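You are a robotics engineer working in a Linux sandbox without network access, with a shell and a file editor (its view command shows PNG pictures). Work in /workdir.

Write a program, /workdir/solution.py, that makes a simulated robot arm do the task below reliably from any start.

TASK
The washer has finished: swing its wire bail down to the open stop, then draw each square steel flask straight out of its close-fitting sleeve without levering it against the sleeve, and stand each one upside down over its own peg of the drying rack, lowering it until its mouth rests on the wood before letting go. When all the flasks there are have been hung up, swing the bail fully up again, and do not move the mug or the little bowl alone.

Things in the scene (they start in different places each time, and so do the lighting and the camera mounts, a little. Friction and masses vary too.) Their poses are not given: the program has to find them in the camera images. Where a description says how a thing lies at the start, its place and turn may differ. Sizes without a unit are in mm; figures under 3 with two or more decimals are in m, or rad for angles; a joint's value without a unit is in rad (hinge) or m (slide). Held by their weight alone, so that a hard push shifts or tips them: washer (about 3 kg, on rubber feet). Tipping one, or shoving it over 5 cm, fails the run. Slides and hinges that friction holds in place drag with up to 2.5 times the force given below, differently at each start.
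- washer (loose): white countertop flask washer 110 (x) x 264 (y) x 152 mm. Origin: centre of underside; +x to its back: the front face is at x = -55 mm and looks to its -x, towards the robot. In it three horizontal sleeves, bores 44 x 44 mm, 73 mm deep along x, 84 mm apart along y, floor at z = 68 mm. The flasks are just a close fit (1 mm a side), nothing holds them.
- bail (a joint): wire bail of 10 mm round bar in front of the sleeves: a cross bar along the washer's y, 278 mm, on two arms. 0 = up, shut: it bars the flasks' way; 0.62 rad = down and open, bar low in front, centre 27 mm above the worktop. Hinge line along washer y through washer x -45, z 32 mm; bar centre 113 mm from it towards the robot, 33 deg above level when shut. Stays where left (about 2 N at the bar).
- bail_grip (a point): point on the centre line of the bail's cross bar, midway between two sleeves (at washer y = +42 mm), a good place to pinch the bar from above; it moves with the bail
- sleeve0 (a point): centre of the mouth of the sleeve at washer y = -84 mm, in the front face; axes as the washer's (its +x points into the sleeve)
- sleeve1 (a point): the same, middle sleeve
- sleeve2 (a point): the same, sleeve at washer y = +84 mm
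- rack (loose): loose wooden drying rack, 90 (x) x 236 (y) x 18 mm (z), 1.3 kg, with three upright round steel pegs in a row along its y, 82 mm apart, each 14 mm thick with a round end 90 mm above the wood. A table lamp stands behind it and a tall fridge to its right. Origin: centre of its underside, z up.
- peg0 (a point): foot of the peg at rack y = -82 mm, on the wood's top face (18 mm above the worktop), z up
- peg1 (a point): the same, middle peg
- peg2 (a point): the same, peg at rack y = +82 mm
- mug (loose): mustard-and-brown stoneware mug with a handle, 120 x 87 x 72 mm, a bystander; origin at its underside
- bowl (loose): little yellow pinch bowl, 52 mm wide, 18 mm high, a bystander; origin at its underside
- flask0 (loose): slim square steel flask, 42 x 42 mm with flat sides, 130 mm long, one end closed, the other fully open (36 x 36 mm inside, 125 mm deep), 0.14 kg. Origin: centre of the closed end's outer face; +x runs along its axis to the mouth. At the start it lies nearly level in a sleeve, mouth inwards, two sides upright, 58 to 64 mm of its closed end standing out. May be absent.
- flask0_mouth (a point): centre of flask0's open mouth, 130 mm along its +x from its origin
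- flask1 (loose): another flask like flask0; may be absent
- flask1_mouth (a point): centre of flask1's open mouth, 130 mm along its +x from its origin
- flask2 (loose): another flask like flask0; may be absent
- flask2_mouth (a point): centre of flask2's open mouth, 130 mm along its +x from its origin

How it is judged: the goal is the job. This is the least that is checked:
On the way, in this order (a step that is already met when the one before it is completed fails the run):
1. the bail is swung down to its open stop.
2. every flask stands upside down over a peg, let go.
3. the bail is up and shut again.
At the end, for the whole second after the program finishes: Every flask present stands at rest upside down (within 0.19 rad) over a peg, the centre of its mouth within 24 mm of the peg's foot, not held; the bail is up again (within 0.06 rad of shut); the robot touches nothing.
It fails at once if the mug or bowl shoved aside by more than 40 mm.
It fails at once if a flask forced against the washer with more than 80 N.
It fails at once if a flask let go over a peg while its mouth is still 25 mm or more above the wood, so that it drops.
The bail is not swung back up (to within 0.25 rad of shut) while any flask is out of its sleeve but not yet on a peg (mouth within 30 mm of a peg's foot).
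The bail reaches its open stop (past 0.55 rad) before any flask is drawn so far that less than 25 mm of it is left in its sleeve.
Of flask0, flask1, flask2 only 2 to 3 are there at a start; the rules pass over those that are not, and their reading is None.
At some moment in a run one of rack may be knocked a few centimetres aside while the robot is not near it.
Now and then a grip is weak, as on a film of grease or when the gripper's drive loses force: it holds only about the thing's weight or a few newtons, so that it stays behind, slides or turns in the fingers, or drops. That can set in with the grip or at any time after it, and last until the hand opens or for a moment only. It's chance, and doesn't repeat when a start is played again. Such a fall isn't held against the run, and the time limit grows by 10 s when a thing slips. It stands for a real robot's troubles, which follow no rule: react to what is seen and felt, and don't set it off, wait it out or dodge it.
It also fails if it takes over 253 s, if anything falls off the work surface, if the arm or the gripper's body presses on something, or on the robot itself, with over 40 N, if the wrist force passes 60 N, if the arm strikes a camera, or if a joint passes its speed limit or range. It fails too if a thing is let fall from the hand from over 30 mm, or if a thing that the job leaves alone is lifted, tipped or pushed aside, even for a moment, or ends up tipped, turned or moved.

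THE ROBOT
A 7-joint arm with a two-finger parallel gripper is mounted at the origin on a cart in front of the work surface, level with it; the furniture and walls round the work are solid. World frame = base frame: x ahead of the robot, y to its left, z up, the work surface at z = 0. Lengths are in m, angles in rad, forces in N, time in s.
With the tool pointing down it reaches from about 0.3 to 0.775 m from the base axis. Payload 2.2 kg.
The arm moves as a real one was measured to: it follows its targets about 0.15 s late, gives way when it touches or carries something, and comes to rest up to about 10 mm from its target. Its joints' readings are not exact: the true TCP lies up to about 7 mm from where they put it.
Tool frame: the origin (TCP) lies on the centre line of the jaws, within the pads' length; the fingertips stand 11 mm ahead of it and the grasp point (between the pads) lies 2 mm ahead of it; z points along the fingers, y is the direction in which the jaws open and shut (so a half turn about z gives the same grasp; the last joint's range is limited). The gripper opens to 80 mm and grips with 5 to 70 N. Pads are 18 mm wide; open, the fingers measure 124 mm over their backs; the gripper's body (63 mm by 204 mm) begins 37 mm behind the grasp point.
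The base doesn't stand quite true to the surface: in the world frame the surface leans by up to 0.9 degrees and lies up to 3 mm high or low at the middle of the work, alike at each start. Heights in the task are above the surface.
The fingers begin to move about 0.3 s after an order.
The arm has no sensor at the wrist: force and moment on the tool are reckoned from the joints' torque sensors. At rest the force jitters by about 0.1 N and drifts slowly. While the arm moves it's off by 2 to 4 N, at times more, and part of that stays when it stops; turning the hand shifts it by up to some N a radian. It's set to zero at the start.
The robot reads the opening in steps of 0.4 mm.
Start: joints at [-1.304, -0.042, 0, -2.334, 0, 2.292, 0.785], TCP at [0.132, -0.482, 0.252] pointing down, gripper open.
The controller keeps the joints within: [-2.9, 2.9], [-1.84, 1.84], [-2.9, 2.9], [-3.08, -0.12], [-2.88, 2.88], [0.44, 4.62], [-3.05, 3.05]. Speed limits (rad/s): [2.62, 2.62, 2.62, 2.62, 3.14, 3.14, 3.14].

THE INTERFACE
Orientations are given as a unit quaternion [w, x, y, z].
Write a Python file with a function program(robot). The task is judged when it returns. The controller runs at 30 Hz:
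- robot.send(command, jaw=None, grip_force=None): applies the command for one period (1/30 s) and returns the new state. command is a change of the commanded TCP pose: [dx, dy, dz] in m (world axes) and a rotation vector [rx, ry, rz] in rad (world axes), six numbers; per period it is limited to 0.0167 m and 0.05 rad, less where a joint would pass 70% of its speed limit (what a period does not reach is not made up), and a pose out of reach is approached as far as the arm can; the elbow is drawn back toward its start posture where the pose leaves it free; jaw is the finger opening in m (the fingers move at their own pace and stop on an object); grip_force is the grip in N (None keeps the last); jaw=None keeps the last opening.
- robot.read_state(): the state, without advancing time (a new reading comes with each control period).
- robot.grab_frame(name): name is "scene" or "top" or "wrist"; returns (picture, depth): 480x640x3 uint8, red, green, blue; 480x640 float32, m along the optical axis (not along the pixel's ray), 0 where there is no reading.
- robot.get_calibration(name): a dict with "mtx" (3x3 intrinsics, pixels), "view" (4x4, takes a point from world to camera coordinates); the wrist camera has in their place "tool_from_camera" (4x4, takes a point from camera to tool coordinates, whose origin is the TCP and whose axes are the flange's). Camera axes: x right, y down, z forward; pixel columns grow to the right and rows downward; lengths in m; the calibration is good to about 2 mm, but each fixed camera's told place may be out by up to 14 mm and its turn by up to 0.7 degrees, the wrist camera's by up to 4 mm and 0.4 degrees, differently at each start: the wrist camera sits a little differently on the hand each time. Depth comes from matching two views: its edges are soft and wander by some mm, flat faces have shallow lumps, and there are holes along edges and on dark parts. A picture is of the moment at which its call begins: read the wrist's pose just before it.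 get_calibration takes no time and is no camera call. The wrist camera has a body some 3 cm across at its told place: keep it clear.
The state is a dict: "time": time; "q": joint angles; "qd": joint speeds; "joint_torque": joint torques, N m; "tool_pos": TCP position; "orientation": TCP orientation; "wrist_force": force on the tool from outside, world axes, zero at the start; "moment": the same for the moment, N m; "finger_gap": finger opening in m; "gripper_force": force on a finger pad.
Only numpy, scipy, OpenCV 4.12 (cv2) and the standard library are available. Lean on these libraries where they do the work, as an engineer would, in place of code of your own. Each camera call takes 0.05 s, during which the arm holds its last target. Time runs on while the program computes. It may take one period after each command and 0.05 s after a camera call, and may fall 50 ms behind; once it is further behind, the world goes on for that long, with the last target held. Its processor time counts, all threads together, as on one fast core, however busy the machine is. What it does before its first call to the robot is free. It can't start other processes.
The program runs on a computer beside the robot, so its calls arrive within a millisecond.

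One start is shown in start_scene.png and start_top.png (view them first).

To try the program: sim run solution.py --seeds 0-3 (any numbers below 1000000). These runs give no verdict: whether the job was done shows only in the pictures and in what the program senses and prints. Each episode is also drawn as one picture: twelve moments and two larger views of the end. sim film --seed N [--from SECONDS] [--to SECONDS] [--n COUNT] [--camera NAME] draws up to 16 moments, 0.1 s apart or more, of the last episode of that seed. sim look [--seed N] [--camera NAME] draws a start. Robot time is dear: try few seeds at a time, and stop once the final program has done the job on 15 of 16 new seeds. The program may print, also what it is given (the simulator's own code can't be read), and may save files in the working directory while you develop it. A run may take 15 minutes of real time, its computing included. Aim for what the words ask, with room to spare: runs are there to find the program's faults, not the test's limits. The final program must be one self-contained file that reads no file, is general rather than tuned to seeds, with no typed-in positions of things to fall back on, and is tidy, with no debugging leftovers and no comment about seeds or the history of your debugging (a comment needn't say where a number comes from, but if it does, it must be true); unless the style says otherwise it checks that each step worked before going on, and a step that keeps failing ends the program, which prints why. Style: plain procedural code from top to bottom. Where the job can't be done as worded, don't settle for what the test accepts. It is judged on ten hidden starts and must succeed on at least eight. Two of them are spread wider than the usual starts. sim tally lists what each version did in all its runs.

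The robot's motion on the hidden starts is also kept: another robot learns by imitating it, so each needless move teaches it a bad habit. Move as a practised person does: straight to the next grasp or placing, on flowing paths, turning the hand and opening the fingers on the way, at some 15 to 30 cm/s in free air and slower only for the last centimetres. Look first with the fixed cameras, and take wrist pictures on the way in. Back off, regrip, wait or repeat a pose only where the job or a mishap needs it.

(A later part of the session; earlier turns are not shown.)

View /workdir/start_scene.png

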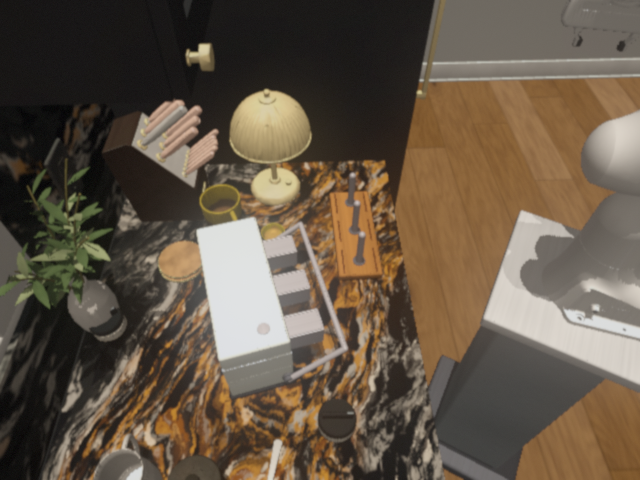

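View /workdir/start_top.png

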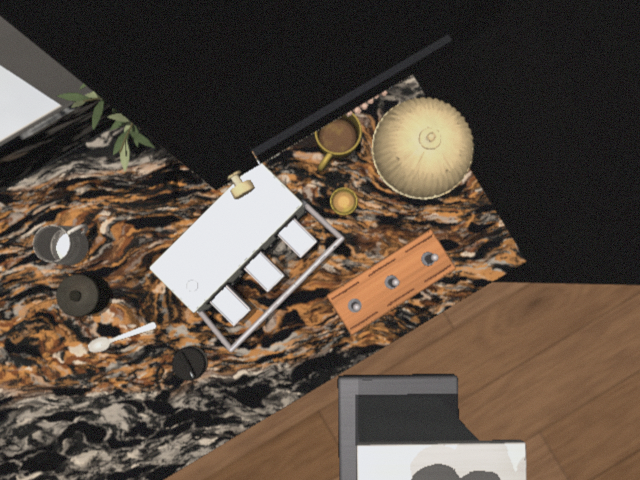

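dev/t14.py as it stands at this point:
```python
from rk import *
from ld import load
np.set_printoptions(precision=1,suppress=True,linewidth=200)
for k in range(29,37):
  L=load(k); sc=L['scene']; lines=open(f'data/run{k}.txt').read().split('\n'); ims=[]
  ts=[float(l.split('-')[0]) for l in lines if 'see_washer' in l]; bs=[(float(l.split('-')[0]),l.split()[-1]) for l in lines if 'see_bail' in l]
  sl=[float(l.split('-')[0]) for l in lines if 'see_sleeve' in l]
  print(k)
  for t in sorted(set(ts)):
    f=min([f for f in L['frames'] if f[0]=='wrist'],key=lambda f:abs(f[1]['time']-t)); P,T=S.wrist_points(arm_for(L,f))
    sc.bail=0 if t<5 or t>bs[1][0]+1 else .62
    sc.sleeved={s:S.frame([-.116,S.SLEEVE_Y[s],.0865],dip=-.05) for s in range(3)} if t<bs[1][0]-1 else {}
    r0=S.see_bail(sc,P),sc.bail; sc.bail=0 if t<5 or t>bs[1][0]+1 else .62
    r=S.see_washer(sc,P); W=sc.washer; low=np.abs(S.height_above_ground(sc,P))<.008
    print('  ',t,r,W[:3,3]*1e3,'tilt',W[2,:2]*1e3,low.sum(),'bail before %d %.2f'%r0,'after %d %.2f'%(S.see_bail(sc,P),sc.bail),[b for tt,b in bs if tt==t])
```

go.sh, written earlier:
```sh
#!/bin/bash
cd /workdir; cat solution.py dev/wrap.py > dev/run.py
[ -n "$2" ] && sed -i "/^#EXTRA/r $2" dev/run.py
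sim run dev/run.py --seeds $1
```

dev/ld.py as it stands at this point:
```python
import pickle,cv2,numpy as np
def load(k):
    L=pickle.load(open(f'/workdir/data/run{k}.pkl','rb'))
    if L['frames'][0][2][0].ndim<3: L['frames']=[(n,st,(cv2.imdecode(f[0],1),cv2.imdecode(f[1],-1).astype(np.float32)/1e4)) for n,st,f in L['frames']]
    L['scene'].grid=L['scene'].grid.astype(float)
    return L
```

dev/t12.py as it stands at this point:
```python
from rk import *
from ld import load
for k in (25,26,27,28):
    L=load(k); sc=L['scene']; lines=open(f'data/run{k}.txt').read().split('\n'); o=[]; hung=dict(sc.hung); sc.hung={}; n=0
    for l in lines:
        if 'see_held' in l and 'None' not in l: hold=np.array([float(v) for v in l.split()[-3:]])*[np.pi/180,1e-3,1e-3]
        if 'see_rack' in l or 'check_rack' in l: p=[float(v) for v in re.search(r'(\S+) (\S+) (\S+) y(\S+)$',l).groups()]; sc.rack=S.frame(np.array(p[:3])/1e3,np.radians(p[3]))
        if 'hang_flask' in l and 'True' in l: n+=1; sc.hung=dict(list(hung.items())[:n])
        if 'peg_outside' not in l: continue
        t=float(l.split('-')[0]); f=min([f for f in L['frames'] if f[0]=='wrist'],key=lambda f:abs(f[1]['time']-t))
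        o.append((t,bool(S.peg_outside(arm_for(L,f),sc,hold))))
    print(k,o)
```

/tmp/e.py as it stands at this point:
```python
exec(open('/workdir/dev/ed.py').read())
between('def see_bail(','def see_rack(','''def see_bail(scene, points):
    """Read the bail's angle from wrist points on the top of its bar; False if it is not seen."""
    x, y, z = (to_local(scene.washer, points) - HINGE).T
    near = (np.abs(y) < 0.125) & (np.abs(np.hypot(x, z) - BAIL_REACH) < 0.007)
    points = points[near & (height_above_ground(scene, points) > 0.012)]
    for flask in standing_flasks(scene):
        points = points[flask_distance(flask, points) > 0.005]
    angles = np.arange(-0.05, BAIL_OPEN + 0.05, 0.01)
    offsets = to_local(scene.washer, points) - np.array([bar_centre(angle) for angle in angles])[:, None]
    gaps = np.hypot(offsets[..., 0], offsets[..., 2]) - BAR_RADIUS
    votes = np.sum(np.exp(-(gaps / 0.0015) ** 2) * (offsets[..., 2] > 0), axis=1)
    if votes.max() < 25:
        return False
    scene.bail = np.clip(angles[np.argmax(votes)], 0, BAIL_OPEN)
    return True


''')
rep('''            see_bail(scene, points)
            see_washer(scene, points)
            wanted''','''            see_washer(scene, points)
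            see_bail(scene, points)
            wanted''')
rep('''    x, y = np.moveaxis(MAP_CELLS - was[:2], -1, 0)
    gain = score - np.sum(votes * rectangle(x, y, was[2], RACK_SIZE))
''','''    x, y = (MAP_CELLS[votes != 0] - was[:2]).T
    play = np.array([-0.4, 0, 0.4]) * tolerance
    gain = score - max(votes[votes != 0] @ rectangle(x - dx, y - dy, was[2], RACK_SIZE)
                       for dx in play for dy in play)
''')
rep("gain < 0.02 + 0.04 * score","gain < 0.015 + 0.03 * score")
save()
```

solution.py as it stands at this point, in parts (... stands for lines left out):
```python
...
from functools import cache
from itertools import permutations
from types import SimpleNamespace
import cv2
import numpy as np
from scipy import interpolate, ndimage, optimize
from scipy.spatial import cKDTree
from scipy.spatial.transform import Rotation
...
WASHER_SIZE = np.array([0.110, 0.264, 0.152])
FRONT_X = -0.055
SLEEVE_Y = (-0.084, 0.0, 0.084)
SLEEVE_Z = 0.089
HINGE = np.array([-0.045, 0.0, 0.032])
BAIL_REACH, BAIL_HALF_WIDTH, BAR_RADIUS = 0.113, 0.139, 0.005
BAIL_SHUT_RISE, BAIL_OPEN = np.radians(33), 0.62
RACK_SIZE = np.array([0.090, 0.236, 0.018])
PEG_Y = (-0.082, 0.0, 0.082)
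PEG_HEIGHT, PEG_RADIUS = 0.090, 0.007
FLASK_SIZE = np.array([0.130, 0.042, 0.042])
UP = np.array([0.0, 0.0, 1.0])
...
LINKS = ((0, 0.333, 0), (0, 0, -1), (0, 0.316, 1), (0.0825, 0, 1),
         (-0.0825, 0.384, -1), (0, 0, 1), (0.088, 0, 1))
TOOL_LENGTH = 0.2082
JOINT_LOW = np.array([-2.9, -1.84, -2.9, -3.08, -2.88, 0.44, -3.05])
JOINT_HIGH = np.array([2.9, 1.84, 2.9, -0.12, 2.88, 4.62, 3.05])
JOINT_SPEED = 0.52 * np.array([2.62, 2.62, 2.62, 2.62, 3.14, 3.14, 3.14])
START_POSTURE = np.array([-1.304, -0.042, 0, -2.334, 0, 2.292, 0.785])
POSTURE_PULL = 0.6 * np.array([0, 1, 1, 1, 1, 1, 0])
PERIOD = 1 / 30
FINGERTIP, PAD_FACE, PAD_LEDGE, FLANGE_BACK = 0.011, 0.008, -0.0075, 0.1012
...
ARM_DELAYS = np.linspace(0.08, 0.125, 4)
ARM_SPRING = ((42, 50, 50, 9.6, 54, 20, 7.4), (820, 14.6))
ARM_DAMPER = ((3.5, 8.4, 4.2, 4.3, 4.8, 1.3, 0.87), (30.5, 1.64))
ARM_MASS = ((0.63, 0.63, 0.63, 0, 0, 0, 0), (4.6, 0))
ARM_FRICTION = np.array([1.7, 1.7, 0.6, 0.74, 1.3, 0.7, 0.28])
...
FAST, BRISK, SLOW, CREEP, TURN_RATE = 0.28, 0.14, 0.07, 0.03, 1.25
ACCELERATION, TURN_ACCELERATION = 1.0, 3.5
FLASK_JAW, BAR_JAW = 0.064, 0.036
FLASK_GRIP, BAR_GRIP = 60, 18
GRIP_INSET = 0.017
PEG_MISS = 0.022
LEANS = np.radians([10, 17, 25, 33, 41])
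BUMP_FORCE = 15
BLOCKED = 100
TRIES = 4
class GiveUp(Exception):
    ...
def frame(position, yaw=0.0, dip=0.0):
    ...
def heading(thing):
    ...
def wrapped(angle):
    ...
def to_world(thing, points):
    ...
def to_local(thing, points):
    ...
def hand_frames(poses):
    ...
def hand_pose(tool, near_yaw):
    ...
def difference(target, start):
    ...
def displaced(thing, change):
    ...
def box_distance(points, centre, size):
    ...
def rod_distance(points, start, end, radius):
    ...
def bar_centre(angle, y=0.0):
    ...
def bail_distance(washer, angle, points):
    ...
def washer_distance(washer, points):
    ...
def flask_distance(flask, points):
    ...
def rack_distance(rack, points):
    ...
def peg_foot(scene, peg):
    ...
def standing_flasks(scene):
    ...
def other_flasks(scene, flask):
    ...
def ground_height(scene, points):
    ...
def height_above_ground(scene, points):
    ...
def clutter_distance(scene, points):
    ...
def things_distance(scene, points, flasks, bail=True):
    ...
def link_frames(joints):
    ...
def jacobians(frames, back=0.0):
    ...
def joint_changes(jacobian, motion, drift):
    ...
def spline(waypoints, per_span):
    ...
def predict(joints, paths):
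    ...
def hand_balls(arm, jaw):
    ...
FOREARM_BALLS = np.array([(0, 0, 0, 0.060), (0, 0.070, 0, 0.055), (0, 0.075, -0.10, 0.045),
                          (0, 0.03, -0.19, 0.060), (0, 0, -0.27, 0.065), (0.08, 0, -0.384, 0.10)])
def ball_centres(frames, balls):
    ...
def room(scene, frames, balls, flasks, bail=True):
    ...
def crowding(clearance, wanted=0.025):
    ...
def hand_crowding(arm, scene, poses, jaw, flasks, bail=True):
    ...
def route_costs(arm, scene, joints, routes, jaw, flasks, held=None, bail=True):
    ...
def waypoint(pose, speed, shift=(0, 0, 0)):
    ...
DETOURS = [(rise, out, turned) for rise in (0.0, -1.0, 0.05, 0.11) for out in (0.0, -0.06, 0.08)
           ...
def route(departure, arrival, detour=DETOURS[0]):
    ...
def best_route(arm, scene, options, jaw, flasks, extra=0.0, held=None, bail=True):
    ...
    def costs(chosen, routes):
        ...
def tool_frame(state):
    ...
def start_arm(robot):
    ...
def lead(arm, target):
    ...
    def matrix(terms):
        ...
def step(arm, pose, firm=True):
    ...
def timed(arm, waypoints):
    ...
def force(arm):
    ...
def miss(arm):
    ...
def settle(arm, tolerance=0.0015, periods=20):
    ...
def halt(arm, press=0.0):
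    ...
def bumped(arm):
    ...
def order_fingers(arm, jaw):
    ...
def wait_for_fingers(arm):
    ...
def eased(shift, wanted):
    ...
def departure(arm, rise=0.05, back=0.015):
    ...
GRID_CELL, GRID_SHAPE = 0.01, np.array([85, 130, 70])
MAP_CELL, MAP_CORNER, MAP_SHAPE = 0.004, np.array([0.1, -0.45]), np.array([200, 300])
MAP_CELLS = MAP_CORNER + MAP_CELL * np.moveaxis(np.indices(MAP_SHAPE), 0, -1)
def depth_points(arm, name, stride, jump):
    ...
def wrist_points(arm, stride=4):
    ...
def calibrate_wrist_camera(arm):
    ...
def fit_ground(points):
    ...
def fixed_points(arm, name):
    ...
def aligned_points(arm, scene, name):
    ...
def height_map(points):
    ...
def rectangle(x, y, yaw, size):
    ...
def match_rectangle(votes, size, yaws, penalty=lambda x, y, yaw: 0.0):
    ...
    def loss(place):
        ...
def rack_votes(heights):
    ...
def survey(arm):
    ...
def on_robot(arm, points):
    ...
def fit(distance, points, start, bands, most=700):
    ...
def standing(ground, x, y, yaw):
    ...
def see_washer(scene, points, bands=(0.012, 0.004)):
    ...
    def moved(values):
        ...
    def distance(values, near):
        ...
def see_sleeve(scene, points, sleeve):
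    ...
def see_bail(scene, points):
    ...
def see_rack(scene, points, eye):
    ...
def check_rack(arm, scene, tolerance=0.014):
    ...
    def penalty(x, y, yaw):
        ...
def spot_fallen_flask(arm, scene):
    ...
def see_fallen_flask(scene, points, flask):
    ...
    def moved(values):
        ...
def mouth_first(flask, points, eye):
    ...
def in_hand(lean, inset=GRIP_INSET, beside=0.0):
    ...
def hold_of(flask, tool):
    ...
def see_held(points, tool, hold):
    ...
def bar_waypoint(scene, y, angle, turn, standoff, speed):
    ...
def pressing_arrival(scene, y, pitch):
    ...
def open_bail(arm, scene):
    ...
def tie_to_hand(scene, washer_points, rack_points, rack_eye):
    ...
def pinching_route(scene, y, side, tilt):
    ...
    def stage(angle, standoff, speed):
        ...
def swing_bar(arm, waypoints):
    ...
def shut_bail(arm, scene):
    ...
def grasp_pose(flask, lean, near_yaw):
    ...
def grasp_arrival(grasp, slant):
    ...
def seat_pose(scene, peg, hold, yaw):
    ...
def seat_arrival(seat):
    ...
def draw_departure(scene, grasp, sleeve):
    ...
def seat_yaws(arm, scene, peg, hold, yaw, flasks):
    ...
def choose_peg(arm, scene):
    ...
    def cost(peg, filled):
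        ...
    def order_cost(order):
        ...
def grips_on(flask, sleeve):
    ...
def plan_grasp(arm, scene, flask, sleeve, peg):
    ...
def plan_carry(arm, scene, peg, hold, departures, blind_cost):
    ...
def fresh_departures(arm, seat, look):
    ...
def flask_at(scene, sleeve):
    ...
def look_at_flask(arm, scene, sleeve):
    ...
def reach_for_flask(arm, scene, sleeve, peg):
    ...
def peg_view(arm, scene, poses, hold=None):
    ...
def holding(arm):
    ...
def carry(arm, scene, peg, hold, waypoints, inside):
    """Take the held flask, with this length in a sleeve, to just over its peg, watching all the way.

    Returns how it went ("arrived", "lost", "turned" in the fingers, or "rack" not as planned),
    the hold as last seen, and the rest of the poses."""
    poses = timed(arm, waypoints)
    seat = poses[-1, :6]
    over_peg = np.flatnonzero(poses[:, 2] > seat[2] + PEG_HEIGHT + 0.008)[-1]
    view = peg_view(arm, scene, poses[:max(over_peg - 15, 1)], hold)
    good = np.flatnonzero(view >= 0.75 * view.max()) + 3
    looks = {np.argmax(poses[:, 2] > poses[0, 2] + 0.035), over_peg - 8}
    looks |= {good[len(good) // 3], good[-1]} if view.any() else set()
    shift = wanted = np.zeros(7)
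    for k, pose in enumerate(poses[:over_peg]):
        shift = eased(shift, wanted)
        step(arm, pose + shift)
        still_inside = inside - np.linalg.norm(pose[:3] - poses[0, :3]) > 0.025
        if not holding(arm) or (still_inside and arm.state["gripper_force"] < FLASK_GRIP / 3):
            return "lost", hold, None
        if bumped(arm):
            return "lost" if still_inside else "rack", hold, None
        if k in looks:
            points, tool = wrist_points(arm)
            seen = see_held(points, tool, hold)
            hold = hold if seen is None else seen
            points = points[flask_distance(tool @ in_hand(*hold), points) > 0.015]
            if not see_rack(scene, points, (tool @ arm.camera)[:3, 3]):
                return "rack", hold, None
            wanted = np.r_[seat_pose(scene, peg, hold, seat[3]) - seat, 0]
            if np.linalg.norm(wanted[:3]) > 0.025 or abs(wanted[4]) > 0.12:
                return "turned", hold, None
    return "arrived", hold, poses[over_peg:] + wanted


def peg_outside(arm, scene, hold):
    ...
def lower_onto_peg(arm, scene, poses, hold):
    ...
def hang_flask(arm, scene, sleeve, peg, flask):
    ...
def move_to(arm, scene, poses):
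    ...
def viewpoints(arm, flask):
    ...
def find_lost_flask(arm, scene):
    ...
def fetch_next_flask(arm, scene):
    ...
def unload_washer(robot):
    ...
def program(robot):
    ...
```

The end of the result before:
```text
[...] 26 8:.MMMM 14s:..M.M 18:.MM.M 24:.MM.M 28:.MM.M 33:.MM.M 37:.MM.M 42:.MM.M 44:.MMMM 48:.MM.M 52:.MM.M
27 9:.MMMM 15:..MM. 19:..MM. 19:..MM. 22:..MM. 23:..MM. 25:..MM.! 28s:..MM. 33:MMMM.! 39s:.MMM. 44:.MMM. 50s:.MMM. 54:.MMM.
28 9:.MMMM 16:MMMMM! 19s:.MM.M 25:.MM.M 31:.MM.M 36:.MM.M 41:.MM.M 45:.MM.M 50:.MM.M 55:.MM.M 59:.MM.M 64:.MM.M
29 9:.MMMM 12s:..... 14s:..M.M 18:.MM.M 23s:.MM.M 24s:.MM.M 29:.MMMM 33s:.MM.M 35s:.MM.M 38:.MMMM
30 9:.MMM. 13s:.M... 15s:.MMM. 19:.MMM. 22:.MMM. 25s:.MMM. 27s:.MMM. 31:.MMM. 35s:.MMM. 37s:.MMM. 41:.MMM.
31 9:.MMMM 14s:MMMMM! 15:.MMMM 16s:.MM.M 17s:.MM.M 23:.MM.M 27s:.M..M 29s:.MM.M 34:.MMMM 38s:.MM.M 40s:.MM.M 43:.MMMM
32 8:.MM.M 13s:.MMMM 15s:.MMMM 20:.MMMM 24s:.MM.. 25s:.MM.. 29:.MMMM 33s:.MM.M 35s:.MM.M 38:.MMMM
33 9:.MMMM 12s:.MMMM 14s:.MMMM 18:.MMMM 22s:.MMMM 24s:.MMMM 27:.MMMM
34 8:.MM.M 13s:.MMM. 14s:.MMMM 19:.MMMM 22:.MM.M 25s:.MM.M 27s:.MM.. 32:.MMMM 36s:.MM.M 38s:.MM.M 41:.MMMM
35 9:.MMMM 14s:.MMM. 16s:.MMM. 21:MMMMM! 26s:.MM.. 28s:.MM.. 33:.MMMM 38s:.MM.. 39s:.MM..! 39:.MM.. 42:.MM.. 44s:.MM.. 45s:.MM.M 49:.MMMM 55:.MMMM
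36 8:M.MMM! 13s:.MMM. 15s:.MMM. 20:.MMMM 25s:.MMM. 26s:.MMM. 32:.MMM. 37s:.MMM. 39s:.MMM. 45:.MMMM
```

```bash
cd /workdir && python3 dev/t14.py | grep -o "bail before.*" | sort | uniq -c | sort -rn | head -30
cat > dev/drop.py <<'E'
_D = dict(t0=None, done=False, n=0)
def _HOOK(p, jaw, grip):
    st = p.r.read_state()
    if _PHASE[0] == 'carry' and not _D['done']:
        if _D['t0'] is None: _D['t0'] = st['time']
        when = (1.6, 2.1, 2.6, 1.9)[int(_SC[0].shifts['scene'][0] * 1e6) % 4]
        if st['time'] > _D['t0'] + when:
            if _D['n'] == 0: print('DROP at', round(st['time'], 1), np.round(st['tool_pos'], 3))
            _D['n'] += 1; _D['done'] = _D['n'] > 8
            return 0.047, grip
    return jaw, grip
E
time dev/go.sh 1,2,5,8 dev/drop.py 2>&1 | grep -v drawn
```

```text
     11 bail before 1 0.62 after 1 0.62 []
      8 bail before 1 0.61 after 1 0.62 []
      8 bail before 1 0.00 after 1 0.00 ['0.000', '0.000']
      5 bail before 1 0.03 after 1 0.03 []
      3 bail before 1 0.62 after 1 0.62 ['0.620']
      3 bail before 1 0.61 after 1 0.61 ['0.610']
      3 bail before 1 0.01 after 1 0.01 []
      3 bail before 1 0.00 after 1 0.00 []
      2 bail before 1 0.04 after 1 0.04 []
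      2 bail before 0 0.62 after 0 0.62 []
      1 bail before 1 0.62 after 1 0.61 []
      1 bail before 1 0.61 after 1 0.62 ['0.610']
      1 bail before 1 0.61 after 1 0.62 ['0.530']
      1 bail before 1 0.60 after 1 0.62 []
      1 bail before 1 0.04 after 1 0.03 []
      1 bail before 1 0.03 after 1 0.03 ['0.030']
      1 bail before 1 0.03 after 1 0.03 ['0.030', '0.030']
      1 bail before 1 0.01 after 1 0.00 []
      1 bail before 1 0.00 after 1 0.01 []
seed 1: ran (16.65 s, 0.63 s of it while the program computed)
  peaks (forces smoothed over 0.04 s; joint_speed as a share of its limit): {'wrist_N': 14.09, 'joint_speed': 0.44}
  printed:
    DROP at 10.8 [0.376 0.15  0.173]
    the grip on the flask has failed
    Gave up: a flask fell and is nowhere to be seen.
    log 37
seed 2: ran (17.52 s, 0.97 s of it while the program computed)
  peaks (forces smoothed over 0.04 s; joint_speed as a share of its limit): {'wrist_N': 13.02, 'joint_speed': 0.48}
  printed:
    DROP at 11.2 [0.447 0.15  0.209]
    the grip on the flask has failed
    Gave up: a flask fell and is nowhere to be seen.
    log 38
seed 5: ran (22.9 s, 1.27 s of it while the program computed)
  peaks (forces smoothed over 0.04 s; joint_speed as a share of its limit): {'wrist_N': 28.98, 'joint_speed': 0.59}
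  printed:
    DROP at 10.7 [0.469 0.218 0.12 ]
    the grip on the flask has failed
    the hand met something; stopping
    the hand met something; stopping
    the hand met something; stopping
    the hand met something; stopping
    Gave up: there is no room for the hand to take the next flask.
    log 39
seed 8: ran (42.87 s, 1.52 s of it while the program computed)
  peaks (forces smoothed over 0.04 s; joint_speed as a share of its limit): {'wrist_N': 14.94, 'joint_speed': 0.59}
  printed:
    DROP at 10.9 [0.461 0.219 0.16 ]
    the grip on the flask has failed
    the rack has moved by 15 mm
    2 flasks hung up and the bail shut
    log 40
4 run

real	2m44.791s
user	0m0.082s
sys	0m0.031s
```

```bash
cd /workdir && for k in 37 38 39 40; do echo == $k; sed -n '/ carry/,$p' data/run$k.txt | grep -v see_held | head -32; done; python3 - <<'E'
import cv2,glob,numpy as np,os
fs=sorted(glob.glob('/workdir/pics/film_*'),key=os.path.getmtime)[-4:]; print(fs)
ims=[cv2.imread(f)[675:] for f in sorted(fs)]
cv2.imwrite('/workdir/pics/hm.png',cv2.resize(np.vstack([np.hstack(ims[:2]),np.hstack(ims[2:])]),None,fx=.8,fy=.8))
E
```

View /workdir/pics/hm.png

```text
== 37
  8.7- 11.6 w 47 carry [647ms] lost
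  8.1- 11.7 w 47 hang_flask [1271ms] False
 12.8- 12.8 w 51 see_sleeve [0ms] None
 12.8- 12.8 w 53 check_rack [99ms] True 506.4 30.6 2.1 y16.81
 12.8- 12.8 w 58 spot_fallen_flask [174ms] None
 12.8- 15.1 w 62 move_to [454ms] None
 15.1- 15.1 w 66 spot_fallen_flask [120ms] None
== 38
  8.6- 12.1 w 54 carry [827ms] lost
  8.0- 12.2 w 54 hang_flask [1459ms] False
 13.3- 13.3 w 58 see_sleeve [0ms] None
 13.3- 13.3 w 59 check_rack [72ms] True 480.4 70.9 2.7 y47.73
 13.3- 13.3 w 63 spot_fallen_flask [102ms] None
 13.3- 15.9 w 66 move_to [405ms] None
 15.9- 15.9 w 69 spot_fallen_flask [117ms] None
== 39
  9.0- 11.5 w 52 carry [603ms] lost
  8.4- 11.6 w 52 hang_flask [1239ms] False
 12.7- 12.7 w 57 see_sleeve [3ms] None
 12.7- 12.7 w 59 check_rack [105ms] True 518.2 89.5 2.8 y-9.47
 12.7- 12.7 w 64 spot_fallen_flask [130ms] 449.7 160.3 20.4 y36.87 axis [0.7  0.52 0.49]
 12.7- 14.5 w 68 move_to [367ms] None
 14.5- 14.5 w 69 see_fallen_flask [39ms] 460.8 151.5 25.4 y37.61 axis [0.69 0.53 0.49]
 14.5- 14.5 w 69 mouth_first [4ms] 460.8 151.5 25.4 y37.61 axis [0.69 0.53 0.49]
 12.7- 14.5 w 69 find_lost_flask [667ms] None
 14.5- 14.5 w 69 choose_peg [64ms] 0
 14.5- 14.5 w 69 plan_grasp [272ms] lean 6 cost 33.8
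 16.9- 16.9 w 76 see_fallen_flask [47ms] 455.1 160.5 22.5 y35.00 axis [0.71 0.5  0.5 ]
 14.5- 17.1 w 76 reach_for_flask [762ms] miss [  1.  -3.   1. -15.  20.   4.]
 17.1- 17.1 w 76 choose_peg [92ms] 0
 17.1- 17.1 w 77 plan_grasp [416ms] lean 6 cost 25.0
 18.3- 18.3 w 81 see_fallen_flask [44ms] 456.7 161.4 22.2 y35.28 axis [0.71 0.5  0.5 ]
 17.1- 18.6 w 82 reach_for_flask [756ms] miss [  4.  -9.   6. -15.  27. -17.]
 18.6- 18.6 w 82 choose_peg [96ms] 0
 18.6- 18.6 w 82 plan_grasp [388ms] lean 6 cost 24.6
 19.7- 19.7 w 86 see_fallen_flask [32ms] 459.7 157.4 23.5 y41.09 axis [0.66 0.57 0.49]
 18.6- 20.0 w 87 reach_for_flask [669ms] miss [  2.  -8.   6.  14.  38. -38.]
 20.0- 20.0 w 87 choose_peg [88ms] 0
 20.0- 20.0 w 87 plan_grasp [400ms] lean 6 cost 70.5
 21.2- 21.2 w 91 see_fallen_flask [35ms] 463.3 154.8 24.0 y47.96 axis [0.58 0.64 0.5 ]
 20.0- 21.5 w 92 reach_for_flask [703ms] miss [  2.  -5.   7.  26.  37. -19.]
 21.5- 21.5 w 92 choose_peg [68ms] 0
 21.5- 21.5 w 92 plan_grasp [216ms] lean 6 cost 395.3
== 40
  8.8- 11.7 w 66 carry [646ms] lost
  8.2- 11.8 w 67 hang_flask [1243ms] False
 12.9- 12.9 w 70 see_sleeve [0ms] None
 12.9- 12.9 w 71 check_rack [103ms] True 487.3 18.8 2.0 y20.22
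 12.9- 12.9 w 76 spot_fallen_flask [162ms] 333.7 125.5 18.6 y63.44 axis [0.45 0.89 0.01]
 12.9- 15.0 w 80 move_to [483ms] None
 15.0- 15.0 w 81 see_fallen_flask [32ms] 334.6 125.0 17.9 y63.96 axis [0.44 0.9  0.01]
 15.0- 15.0 w 81 mouth_first [4ms] 334.6 125.0 17.9 y63.96 axis [0.44 0.9  0.01]
 12.9- 15.0 w 81 find_lost_flask [827ms] None
 15.0- 15.0 w 81 choose_peg [64ms] 0
 15.0- 15.0 w 81 plan_grasp [308ms] lean 45 cost 8.9
 17.4- 17.4 w 87 see_fallen_flask [32ms] 333.4 125.8 17.4 y63.39 axis [0.45 0.89 0.01]
 15.0- 18.1 w 88 reach_for_flask [813ms] miss [ 3. -0. -1.  1. -3. -2.]
 18.4- 18.4 w 90 check_rack [92ms] True 487.3 18.8 2.0 y20.22
 18.4- 18.4 w 91 plan_carry [380ms] peg 0 yaw 137 cost 6.9
 19.4- 19.4 w 96 see_rack [4ms] True 487.3 18.8 2.0 y20.22
 20.7- 20.7 w 99 see_rack [4ms] True 485.3 17.9 1.6 y20.22
 21.1- 21.1 w101 see_rack [4ms] True 486.3 17.7 2.2 y20.22
 22.0- 22.0 w103 see_rack [4ms] True 486.0 18.2 2.6 y20.22
 18.7- 22.3 w103 carry [743ms] arrived
 22.3- 22.3 w105 check_rack [56ms] True 486.0 18.2 2.6 y20.22
 23.9- 23.9 w108 peg_outside [16ms] False
 23.9- 23.9 w109 check_rack [62ms] True 486.0 18.2 2.6 y20.22
 22.3- 23.9 w109 lower_onto_peg [286ms] True h -0.5 F [-3.1 10.7  3.2]
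 18.1- 23.9 w109 hang_flask [1562ms] True
 24.0- 24.0 w109 choose_peg [15ms] 2
 24.0- 24.0 w110 plan_grasp [272ms] lean 17 cost 10.8
 27.5- 27.5 w116 see_washer [28ms] True 589.2 401.1 4.6 y27.05
 27.5- 27.5 w116 see_sleeve [0ms] -113.9 0.0 87.5 y0.00 dip -1.8
 24.0- 28.2 w117 reach_for_flask [945ms] miss [  2.   1.  -1.   2.   0. -11.]
 28.4- 28.4 w118 check_rack [78ms] False 496.0 29.6 2.6 y20.90
 28.4- 28.4 w118 plan_carry [232ms] peg 2 yaw 108 cost 6.2
['/workdir/pics/film_82_1.png', '/workdir/pics/film_82_2.png', '/workdir/pics/film_82_5.png', '/workdir/pics/film_82_8.png']
```

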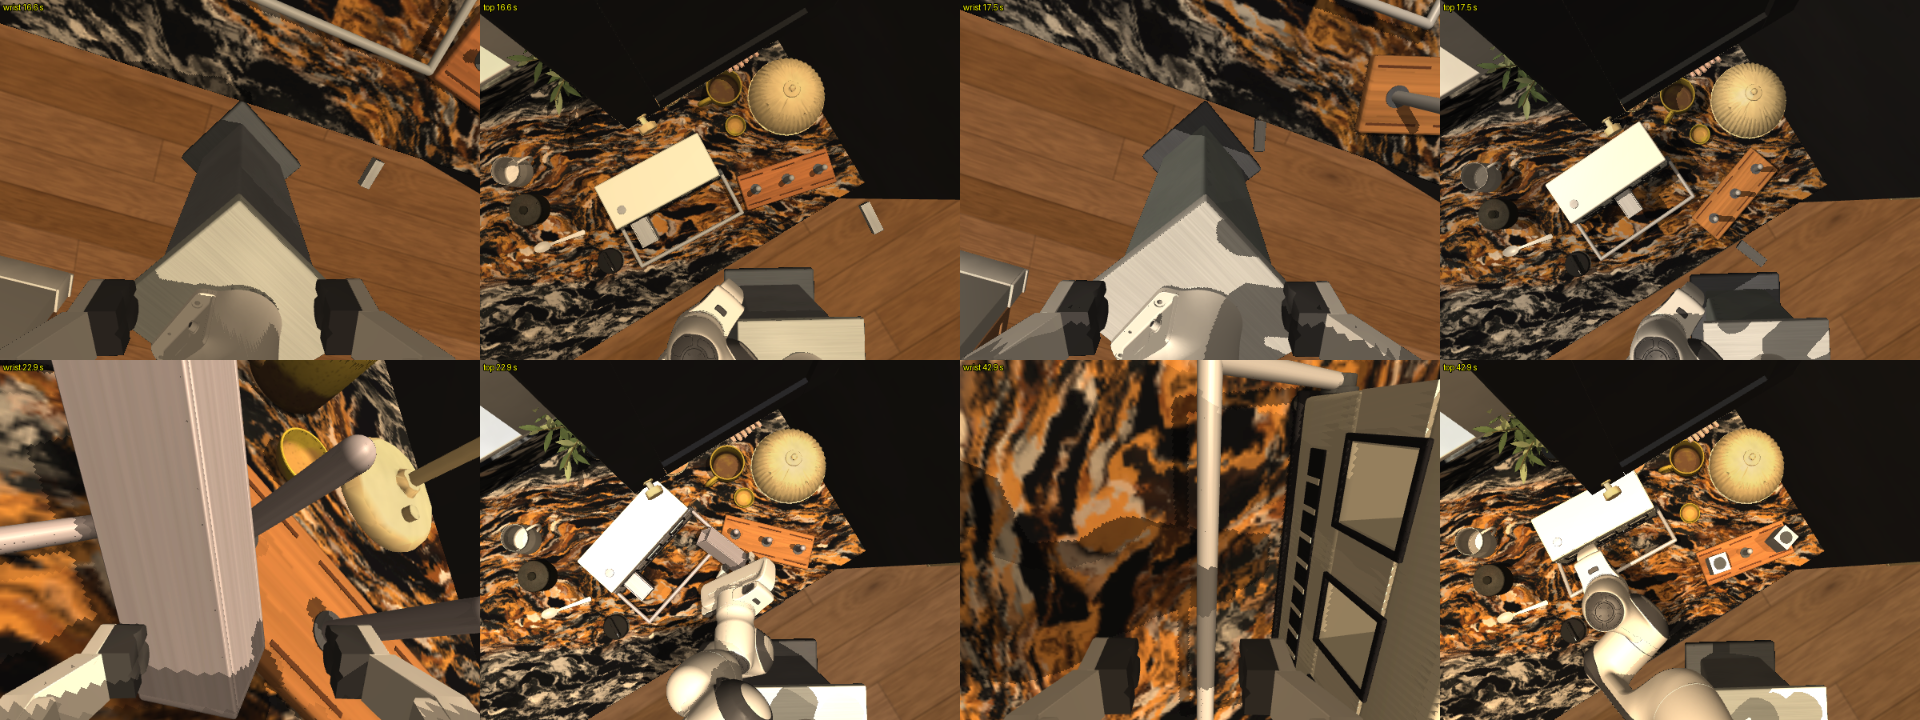

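```bash
cd /workdir && cat > dev/weak.py <<'E'
import sys,pickle,numpy as np
sys.path.insert(0,'/workdir'); import solution as S
for k in eval(sys.argv[1]):
    try: L=pickle.load(open(f'data/run{k}.pkl','rb'))
    except Exception: continue
    st=L['steps']; t=np.array([s[2]['time'] for s in st]); gf=np.array([s[2]['gripper_force'] for s in st]); gap=np.array([s[2]['finger_gap'] for s in st]); jaw=np.array([s[1] for s in st]); P=np.array([s[2]['tool_pos'] for s in st])
    closed=(jaw==0); i=0; out=[]
    while i<len(t):
        if not closed[i]: i+=1; continue
        j=i
        while j<len(t) and closed[j]: j+=1
        c=np.flatnonzero(gf[i:j]>2)
        if len(c):
            a=i+c[0]+2; full=60 if gap[min(a,j-1)]>.02 else 18; w=np.flatnonzero(gf[a:j]<.7*full)+a
            if len(w): out.append('  grip %.1f-%.1f (%d) weak %.2f..%.2f f %.1f moved %.0f->%.0f mm endgap %.0f'%(t[a],t[j-1],full,t[w[0]]-t[a],t[w[-1]]-t[a],np.median(gf[w]),1e3*np.linalg.norm(P[w[0]]-P[a]),1e3*np.linalg.norm(P[w[-1]]-P[a]),gap[j-1]*1e3))
        i=j
    try: txt=open(f'data/run{k}.txt').read().split('\n')
    except Exception: txt=[]
    print(k,[l.split('-')[0].strip()+l.split()[-1] for l in txt if ' carry' in l and ('lost' in l or 'turned' in l)]); print('\n'.join(out)) if out else 0
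E
python3 dev/weak.py "range(5,37)"
```

```text
5 []
6 []
7 []
8 []
10 []
13 []
14 []
  grip 20.7-27.8 (60) weak 3.10..3.13 f 12.7 moved 171->173 mm endgap 42
15 []
16 []
17 []
18 []
19 ['14.3turned']
20 []
21 ['8.7lost']
  grip 8.8-9.0 (60) weak 0.13..0.23 f 10.3 moved 0->1 mm endgap 42
22 []
  grip 17.9-23.1 (60) weak 1.40..1.40 f 21.2 moved 82->82 mm endgap 42
23 ['11.1turned']
24 ['19.3lost', '21.6lost', '34.6turned']
  grip 19.4-19.6 (60) weak 0.13..0.27 f 6.2 moved 1->1 mm endgap 42
  grip 21.6-21.9 (60) weak 0.13..0.23 f 5.3 moved 1->1 mm endgap 42
  grip 34.6-41.4 (60) weak 2.12..2.15 f 25.4 moved 130->134 mm endgap 42
25 []
26 []
  grip 18.3-52.2 (60) weak 1.57..1.57 f 22.1 moved 91->91 mm endgap 42
27 ['44.0turned']
  grip 44.0-50.2 (60) weak 2.25..2.28 f 19.8 moved 167->172 mm endgap 42
28 []
29 []
30 []
31 []
32 []
33 []
34 []
35 []
36 []
```

```bash
cd /workdir && cat > /tmp/e.py <<'E'
exec(open('/workdir/dev/ed.py').read())
rep('''        if not holding(arm) or (still_inside and arm.state["gripper_force"] < FLASK_GRIP / 3):
            return "lost", hold, None
''','''        weak = arm.state["gripper_force"] < FLASK_GRIP / 2
        if not holding(arm) or (weak and still_inside):
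            return "lost", hold, None
        if weak and looks.isdisjoint(range(k - 3, k + 6)):
            looks.add(k + 5)
''')
save()
E
python3 /tmp/e.py; cat > dev/weakhook.py <<'E'
_D = dict(t0=None, on=False, n=0, k=0)
def _HOOK(p, jaw, grip):
    st = p.r.read_state()
    if jaw > 0: _D.update(t0=None, on=False)
    if _PHASE[0] == 'carry' and jaw == 0:
        if _D['t0'] is None: _D['t0'] = st['time']; _D['k'] += 1
        when = (1.25, 1.8, 2.4, 3.0, 3.6)[(int(_SC[0].count + _D['k'] * 2 + _SC[0].shifts['scene'][0] * 1e6)) % 5]
        if not _D['on'] and st['time'] > _D['t0'] + when and _D['k'] < 4: _D['on'] = True; print('WEAK at', round(st['time'], 1), when, np.round(st['tool_pos'], 3))
    return jaw, (5 if _D['on'] else grip)
E
time dev/go.sh 1,2,5,9 dev/weakhook.py 2>&1 | grep -v drawn
```

```text
seed 1: ran (34.47 s, 1.33 s of it while the program computed)
  peaks (forces smoothed over 0.04 s; joint_speed as a share of its limit): {'wrist_N': 14.28, 'joint_speed': 0.56}
  printed:
    WEAK at 11.3 2.4 [0.383 0.112 0.194]
    WEAK at 23.5 3.6 [0.459 0.07  0.254]
    2 flasks hung up and the bail shut
    log 41
seed 2: ran (33.33 s, 1.37 s of it while the program computed)
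  peaks (forces smoothed over 0.04 s; joint_speed as a share of its limit): {'wrist_N': 14.4, 'joint_speed': 0.53}
  printed:
    WEAK at 9.8 1.25 [0.429 0.214 0.092]
    the flask has turned in the fingers
    WEAK at 21.8 2.4 [0.391 0.232 0.2  ]
    2 flasks hung up and the bail shut
    log 42
seed 5: ran (36.07 s, 1.6 s of it while the program computed)
  peaks (forces smoothed over 0.04 s; joint_speed as a share of its limit): {'wrist_N': 11.81, 'joint_speed': 0.68}
  printed:
    WEAK at 11.9 3.0 [0.492 0.071 0.241]
    WEAK at 19.9 1.25 [0.351 0.34  0.091]
    the flask has turned in the fingers
    the flask has turned in the fingers
    the peg is not as planned
    2 flasks hung up and the bail shut
    log 43
seed 9: ran (47.24 s, 1.88 s of it while the program computed)
  peaks (forces smoothed over 0.04 s; joint_speed as a share of its limit): {'wrist_N': 13.24, 'joint_speed': 0.59}
  printed:
    WEAK at 10.6 1.8 [0.39  0.187 0.146]
    the flask has turned in the fingers
    WEAK at 23.9 3.0 [0.369 0.123 0.22 ]
    WEAK at 33.2 1.25 [0.318 0.343 0.092]
    the flask has turned in the fingers
    the rack has moved by 17 mm
    3 flasks hung up and the bail shut
    log 44
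4 run

real	3m4.482s
user	0m0.061s
sys	0m0.031s
```

```bash
cd /workdir && for k in 42 43 44; do echo == $k; sed -n '/plan_carry/,$p' data/run$k.txt | grep -E "see_held|carry|lower|check_rack.*False" | head -50; done; python3 - <<'E'
import cv2,glob,numpy as np,os
fs=sorted(glob.glob('/workdir/pics/film_*'),key=os.path.getmtime)[-4:]; print(fs)
ims=[cv2.imread(f)[675:,600:] for f in sorted(fs)]
cv2.imwrite('/workdir/pics/hm.png',np.vstack([np.hstack(ims[:2]),np.hstack(ims[2:])]))
E
```

View /workdir/pics/hm.png

```text
== 42
  8.2-  8.2 w 27 plan_carry [264ms] peg 1 yaw 113 cost 6.6
 10.0- 10.0 w 34 see_held [18ms] 25.7 16.6 -2.6
  8.5- 10.0 w 34 carry [338ms] turned
 10.1- 10.1 w 34 plan_carry [221ms] peg 1 yaw 89 cost 4.8
 10.4- 10.4 w 36 see_held [19ms] 25.7 16.6 -2.6
 10.7- 10.7 w 39 see_held [20ms] 25.9 16.6 -2.5
 11.0- 11.0 w 42 see_held [12ms] 25.7 16.6 -2.6
 11.4- 11.4 w 44 see_held [24ms] 25.6 16.6 -2.7
 11.7- 11.7 w 47 see_held [24ms] 25.8 16.6 -2.6
 11.8- 11.8 w 48 see_held [11ms] 25.9 16.6 -2.5
 12.1- 12.1 w 51 see_held [12ms] 25.8 16.6 -2.6
 12.5- 12.5 w 53 see_held [19ms] 25.8 16.6 -2.4
 12.8- 12.8 w 55 see_held [20ms] 25.8 16.6 -2.4
 12.9- 12.9 w 56 see_held [20ms] 25.8 16.6 -2.4
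 10.1- 13.2 w 56 carry [921ms] arrived
 13.2- 14.9 w 66 lower_onto_peg [346ms] True h -4.2 F [-2.9  1.3 -1.2]
 19.1- 19.1 w 77 plan_carry [220ms] peg 2 yaw 81 cost 6.3
 21.1- 21.1 w 81 see_held [14ms] 25.1 16.6 -1.2
 21.8- 21.8 w 84 see_held [12ms] 25.1 16.6 -1.2
 22.1- 22.1 w 86 see_held [12ms] 25.6 16.6 -1.2
 22.4- 22.4 w 88 see_held [16ms] 25.4 16.6 -1.4
 22.6- 22.6 w 90 see_held [15ms] 25.4 16.6 -1.3
 19.4- 22.9 w 92 carry [635ms] arrived
 22.9- 24.6 w101 lower_onto_peg [439ms] True h -4.9 F [-3.2 -0.3  3.8]
== 43
  8.6-  8.6 w 25 plan_carry [263ms] peg 0 yaw 112 cost 7.0
 10.5- 10.5 w 32 see_held [26ms] 25.0 14.0 0.3
 11.0- 11.0 w 35 see_held [23ms] 24.9 14.0 0.2
 11.2- 11.2 w 36 see_held [20ms] 25.1 14.0 0.3
 12.1- 12.1 w 41 see_held [15ms] 25.4 14.0 0.6
  8.9- 12.4 w 42 carry [772ms] arrived
 12.4- 14.1 w 50 lower_onto_peg [439ms] True h -3.5 F [ 0.4 -1.3  1.8]
 18.3- 18.3 w 63 plan_carry [263ms] peg 1 yaw 112 cost 6.2
 20.1- 20.1 w 72 see_held [14ms] 36.3 14.6 -3.4
 18.6- 20.1 w 72 carry [289ms] turned
 20.3- 20.3 w 72 plan_carry [239ms] peg 1 yaw 104 cost 8.4
 20.5- 20.5 w 74 see_held [19ms] 40.0 15.9 -3.7
 20.8- 20.8 w 76 see_held [11ms] 46.3 17.3 -4.2
 20.3- 20.8 w 76 carry [194ms] turned
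 20.9- 20.9 w 76 plan_carry [177ms] peg 1 yaw 104 cost 12.5
 21.2- 21.2 w 77 see_held [12ms] 47.5 17.3 -4.3
 21.5- 21.5 w 78 see_held [15ms] 47.9 17.8 -4.3
 21.9- 21.9 w 80 see_held [14ms] 47.9 17.7 -4.1
 22.2- 22.2 w 81 see_held [8ms] 47.9 17.6 -4.3
 22.6- 22.6 w 82 see_held [19ms] 47.9 17.6 -4.4
 22.9- 22.9 w 84 see_held [22ms] 47.9 17.9 -4.3
 23.3- 23.3 w 86 see_held [12ms] 48.2 17.8 -4.3
 20.9- 23.3 w 86 carry [553ms] rack
 23.4- 23.4 w 88 plan_carry [436ms] peg 1 yaw 124 cost 4.2
 23.7- 23.7 w 90 see_held [16ms] 48.3 18.0 -4.3
 24.1- 24.1 w 92 see_held [20ms] 48.2 18.0 -4.4
 24.4- 24.4 w 94 see_held [16ms] 48.3 17.8 -4.3
 24.8- 24.8 w 95 see_held [12ms] 48.1 18.0 -4.4
 24.9- 24.9 w 96 see_held [20ms] 48.3 18.0 -4.3
 25.2- 25.2 w 98 see_held [14ms] 48.2 17.8 -4.2
 25.3- 25.3 w 99 see_held [19ms] 48.2 17.6 -4.3
 25.7- 25.7 w101 see_held [12ms] 48.1 17.5 -4.2
 25.9- 25.9 w102 see_held [19ms] 48.2 18.0 -4.2
 23.4- 26.2 w102 carry [761ms] arrived
 26.2- 27.7 w108 lower_onto_peg [351ms] True h -0.5 F [-1.  -1.8  5.8]
== 44
  8.5-  8.5 w 34 plan_carry [256ms] peg 0 yaw 149 cost 7.8
 10.4- 10.4 w 39 see_held [18ms] 16.7 13.9 -1.2
 10.8- 10.8 w 42 see_held [20ms] 35.8 13.9 -2.6
  8.8- 10.8 w 42 carry [431ms] turned
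 11.0- 11.0 w 42 plan_carry [222ms] peg 0 yaw 141 cost 5.1
 11.3- 11.3 w 45 see_held [20ms] 40.3 13.9 -3.0
 11.5- 11.5 w 48 see_held [14ms] 40.3 13.9 -3.0
 11.9- 11.9 w 53 see_held [24ms] 41.3 13.9 -3.1
 12.1- 12.1 w 56 see_held [20ms] 41.3 13.9 -3.1
 12.4- 12.4 w 60 see_held [24ms] 41.4 13.9 -3.0
 12.8- 12.8 w 63 see_held [16ms] 41.3 13.9 -3.1
 13.1- 13.1 w 65 see_held [12ms] 41.4 13.9 -3.0
 13.4- 13.4 w 67 see_held [12ms] 41.3 13.9 -3.1
 13.8- 13.8 w 69 see_held [20ms] 41.2 13.9 -3.0
 13.9- 13.9 w 71 see_held [23ms] 41.3 13.9 -2.9
 11.0- 14.2 w 71 carry [939ms] arrived
 14.2- 15.9 w 78 lower_onto_peg [297ms] True h -2.3 F [-5.4  0.3 -0.6]
 20.5- 20.5 w 93 plan_carry [295ms] peg 1 yaw 142 cost 7.6
 22.6- 22.6 w100 see_held [15ms] 17.0 16.0 -1.7
 23.6- 23.6 w104 see_held [16ms] 16.9 16.0 -1.7
 24.0- 24.0 w106 see_held [24ms] 17.4 16.0 -1.7
 24.4- 24.4 w110 see_held [15ms] 17.3 16.0 -1.5
 24.7- 24.7 w112 see_held [12ms] 17.2 16.0 -1.6
 24.8- 24.8 w113 see_held [10ms] 17.2 16.0 -1.6
 20.9- 25.1 w114 carry [848ms] arrived
 25.1- 26.8 w121 lower_onto_peg [297ms] True h -2.7 F [-7.8 -1.5 -0. ]
 31.6- 31.6 w130 plan_carry [232ms] peg 2 yaw 110 cost 6.3
 33.4- 33.4 w135 see_held [24ms] 37.8 15.8 -2.0
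 32.0- 33.4 w135 carry [254ms] turned
 33.6- 33.6 w136 plan_carry [184ms] peg 2 yaw 30 cost 4.9
 33.9- 33.9 w139 see_held [15ms] 42.5 15.8 -2.3
 34.1- 34.1 w141 see_held [12ms] 42.5 15.8 -2.4
 34.5- 34.5 w142 see_held [14ms] 42.6 15.8 -2.3
 34.8- 34.8 w144 see_held [12ms] 42.6 15.8 -2.3
 35.2- 35.2 w146 see_held [20ms] 42.6 15.8 -2.4
 35.4- 35.4 w147 see_held [11ms] 42.5 15.8 -2.3
 35.7- 35.7 w149 see_held [10ms] 42.5 15.8 -2.3
 36.0- 36.0 w150 see_held [12ms] 42.6 15.8 -2.2
 33.6- 36.2 w150 carry [559ms] arrived
 36.2- 38.0 w157 lower_onto_peg [355ms] True h -3.3 F [-2.9  2.6  4.4]
 42.0- 42.0 w164 check_rack [50ms] False 457.9 15.3 0.7 y23.78
['/workdir/pics/film_86_1.png', '/workdir/pics/film_86_2.png', '/workdir/pics/film_86_5.png', '/workdir/pics/film_86_9.png']
```

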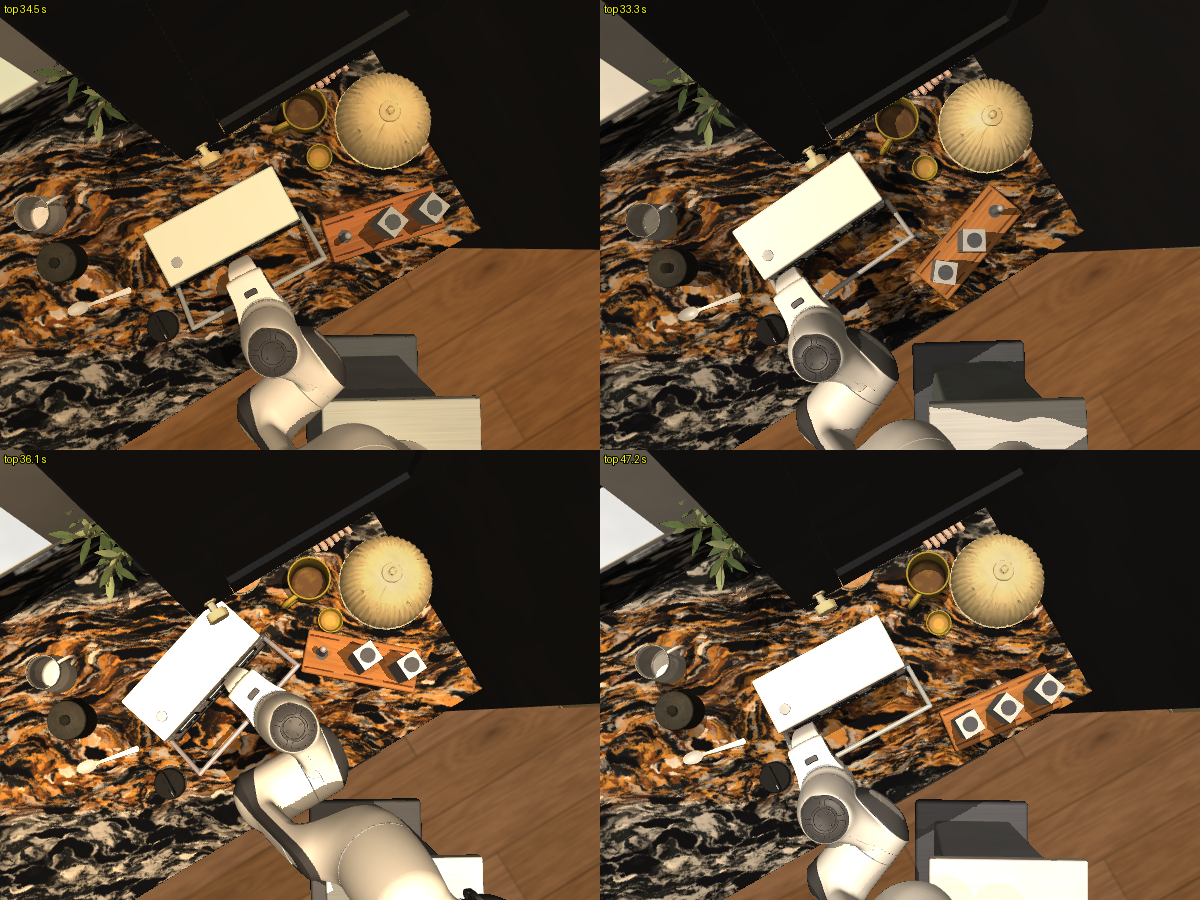

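```bash
cd /workdir && cat > dev/sp.py <<'E'
import sys,pickle,numpy as np,cv2
sys.path.insert(0,'/workdir'); import solution as S
ims=[]
for k in eval(sys.argv[1]):
    L=pickle.load(open(f'data/run{k}.pkl','rb')); st=[s[2] for s in L['steps']]; t=np.array([s['time'] for s in st]); T=[S.tool_frame(s) for s in st]
    d=np.array([S.difference(b,a) for a,b in zip(T,T[1:])])/np.diff(t)[:,None]; v=np.linalg.norm(d[:,:3],axis=1); w=np.linalg.norm(d[:,3:],axis=1)
    im=np.full((300,1900,3),255,np.uint8); X=(t[1:]*40).astype(int)
    for s in range(0,48): cv2.line(im,(s*40,0),(s*40,299),(225,225,225)); s%5 or cv2.putText(im,str(s),(s*40,12),0,.4,0)
    for y in (.1,.2,.3): cv2.line(im,(0,int(290-y*700)),(1900,int(290-y*700)),(200,200,200))
    for y,c in ((v*700,(0,0,200)),(w*140,(200,100,0)),(np.array([s['tool_pos'][2] for s in st[1:]])*700,(0,160,0)),(np.array([s['finger_gap'] for s in st[1:]])*700,(0,0,0))): cv2.polylines(im,[np.c_[X,290-y].astype(np.int32)],False,c,1,cv2.LINE_AA)
    ims.append(im); print(k,'still %.1f s of %.1f'%(np.diff(t)[(v<.01)&(w<.05)].sum(),t[-1]))
cv2.imwrite('pics/hm.png',np.vstack(ims))
E
python3 dev/sp.py 29,32,33
```

View /workdir/pics/hm.png

```text
29 still 6.9 s of 42.0
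32 still 7.7 s of 42.0
33 still 6.0 s of 30.9
```

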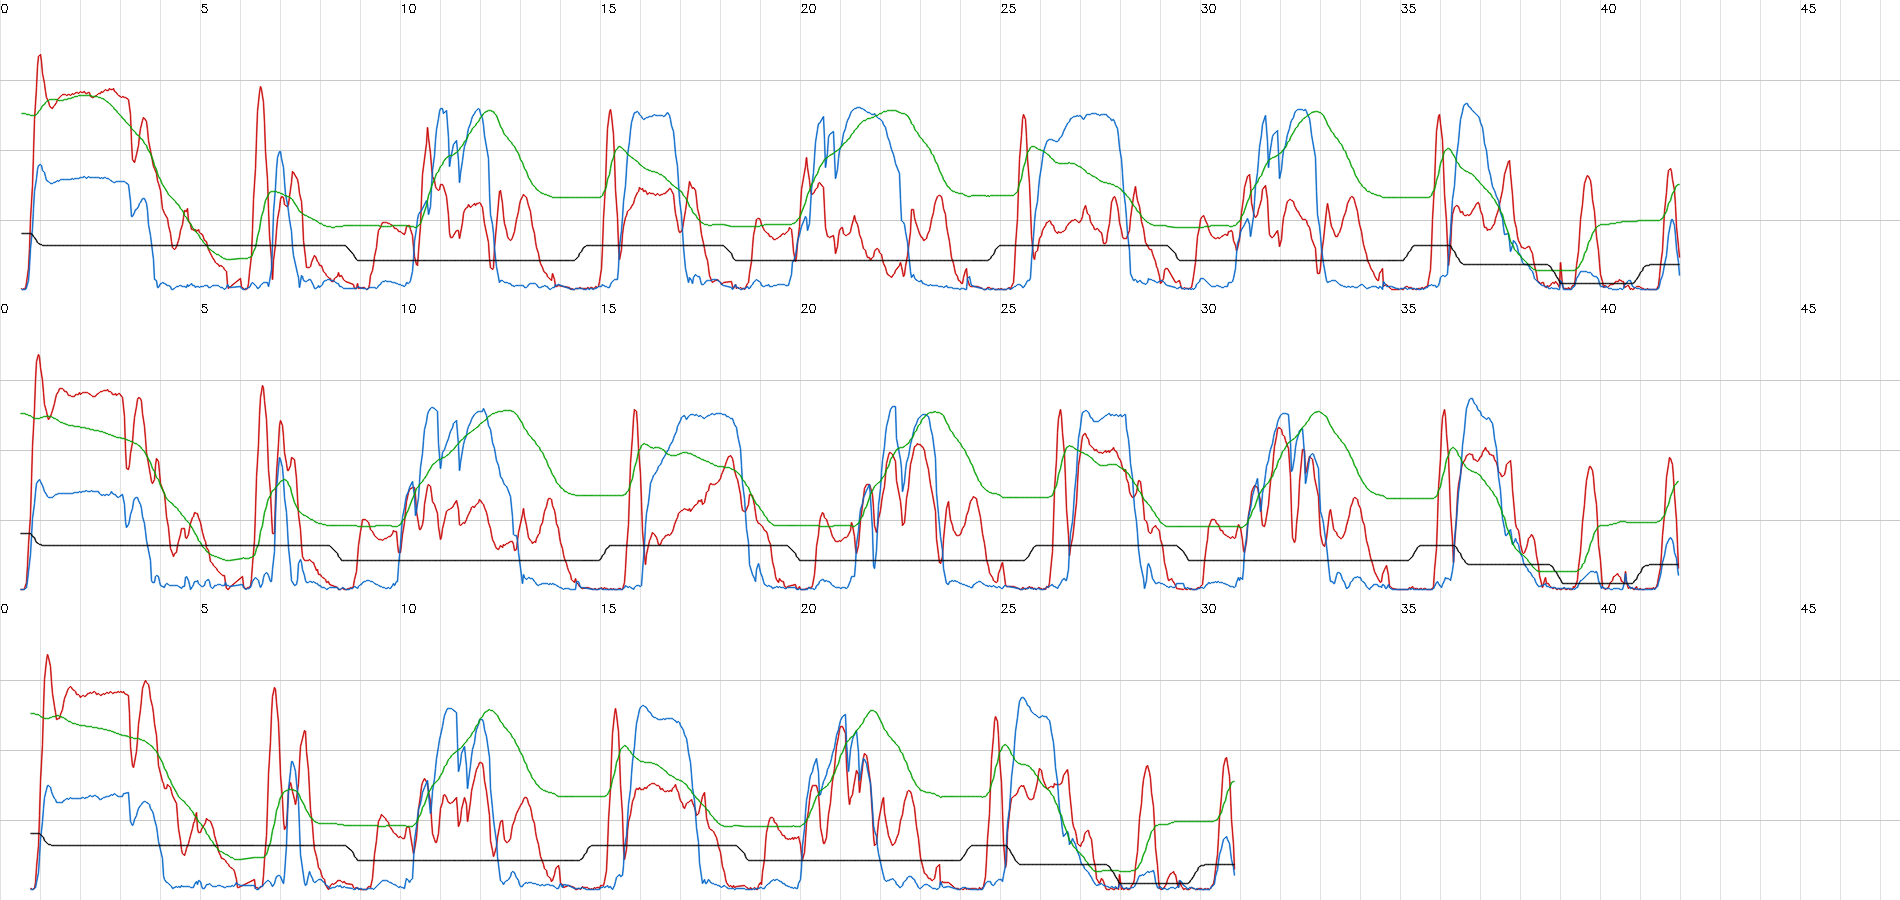

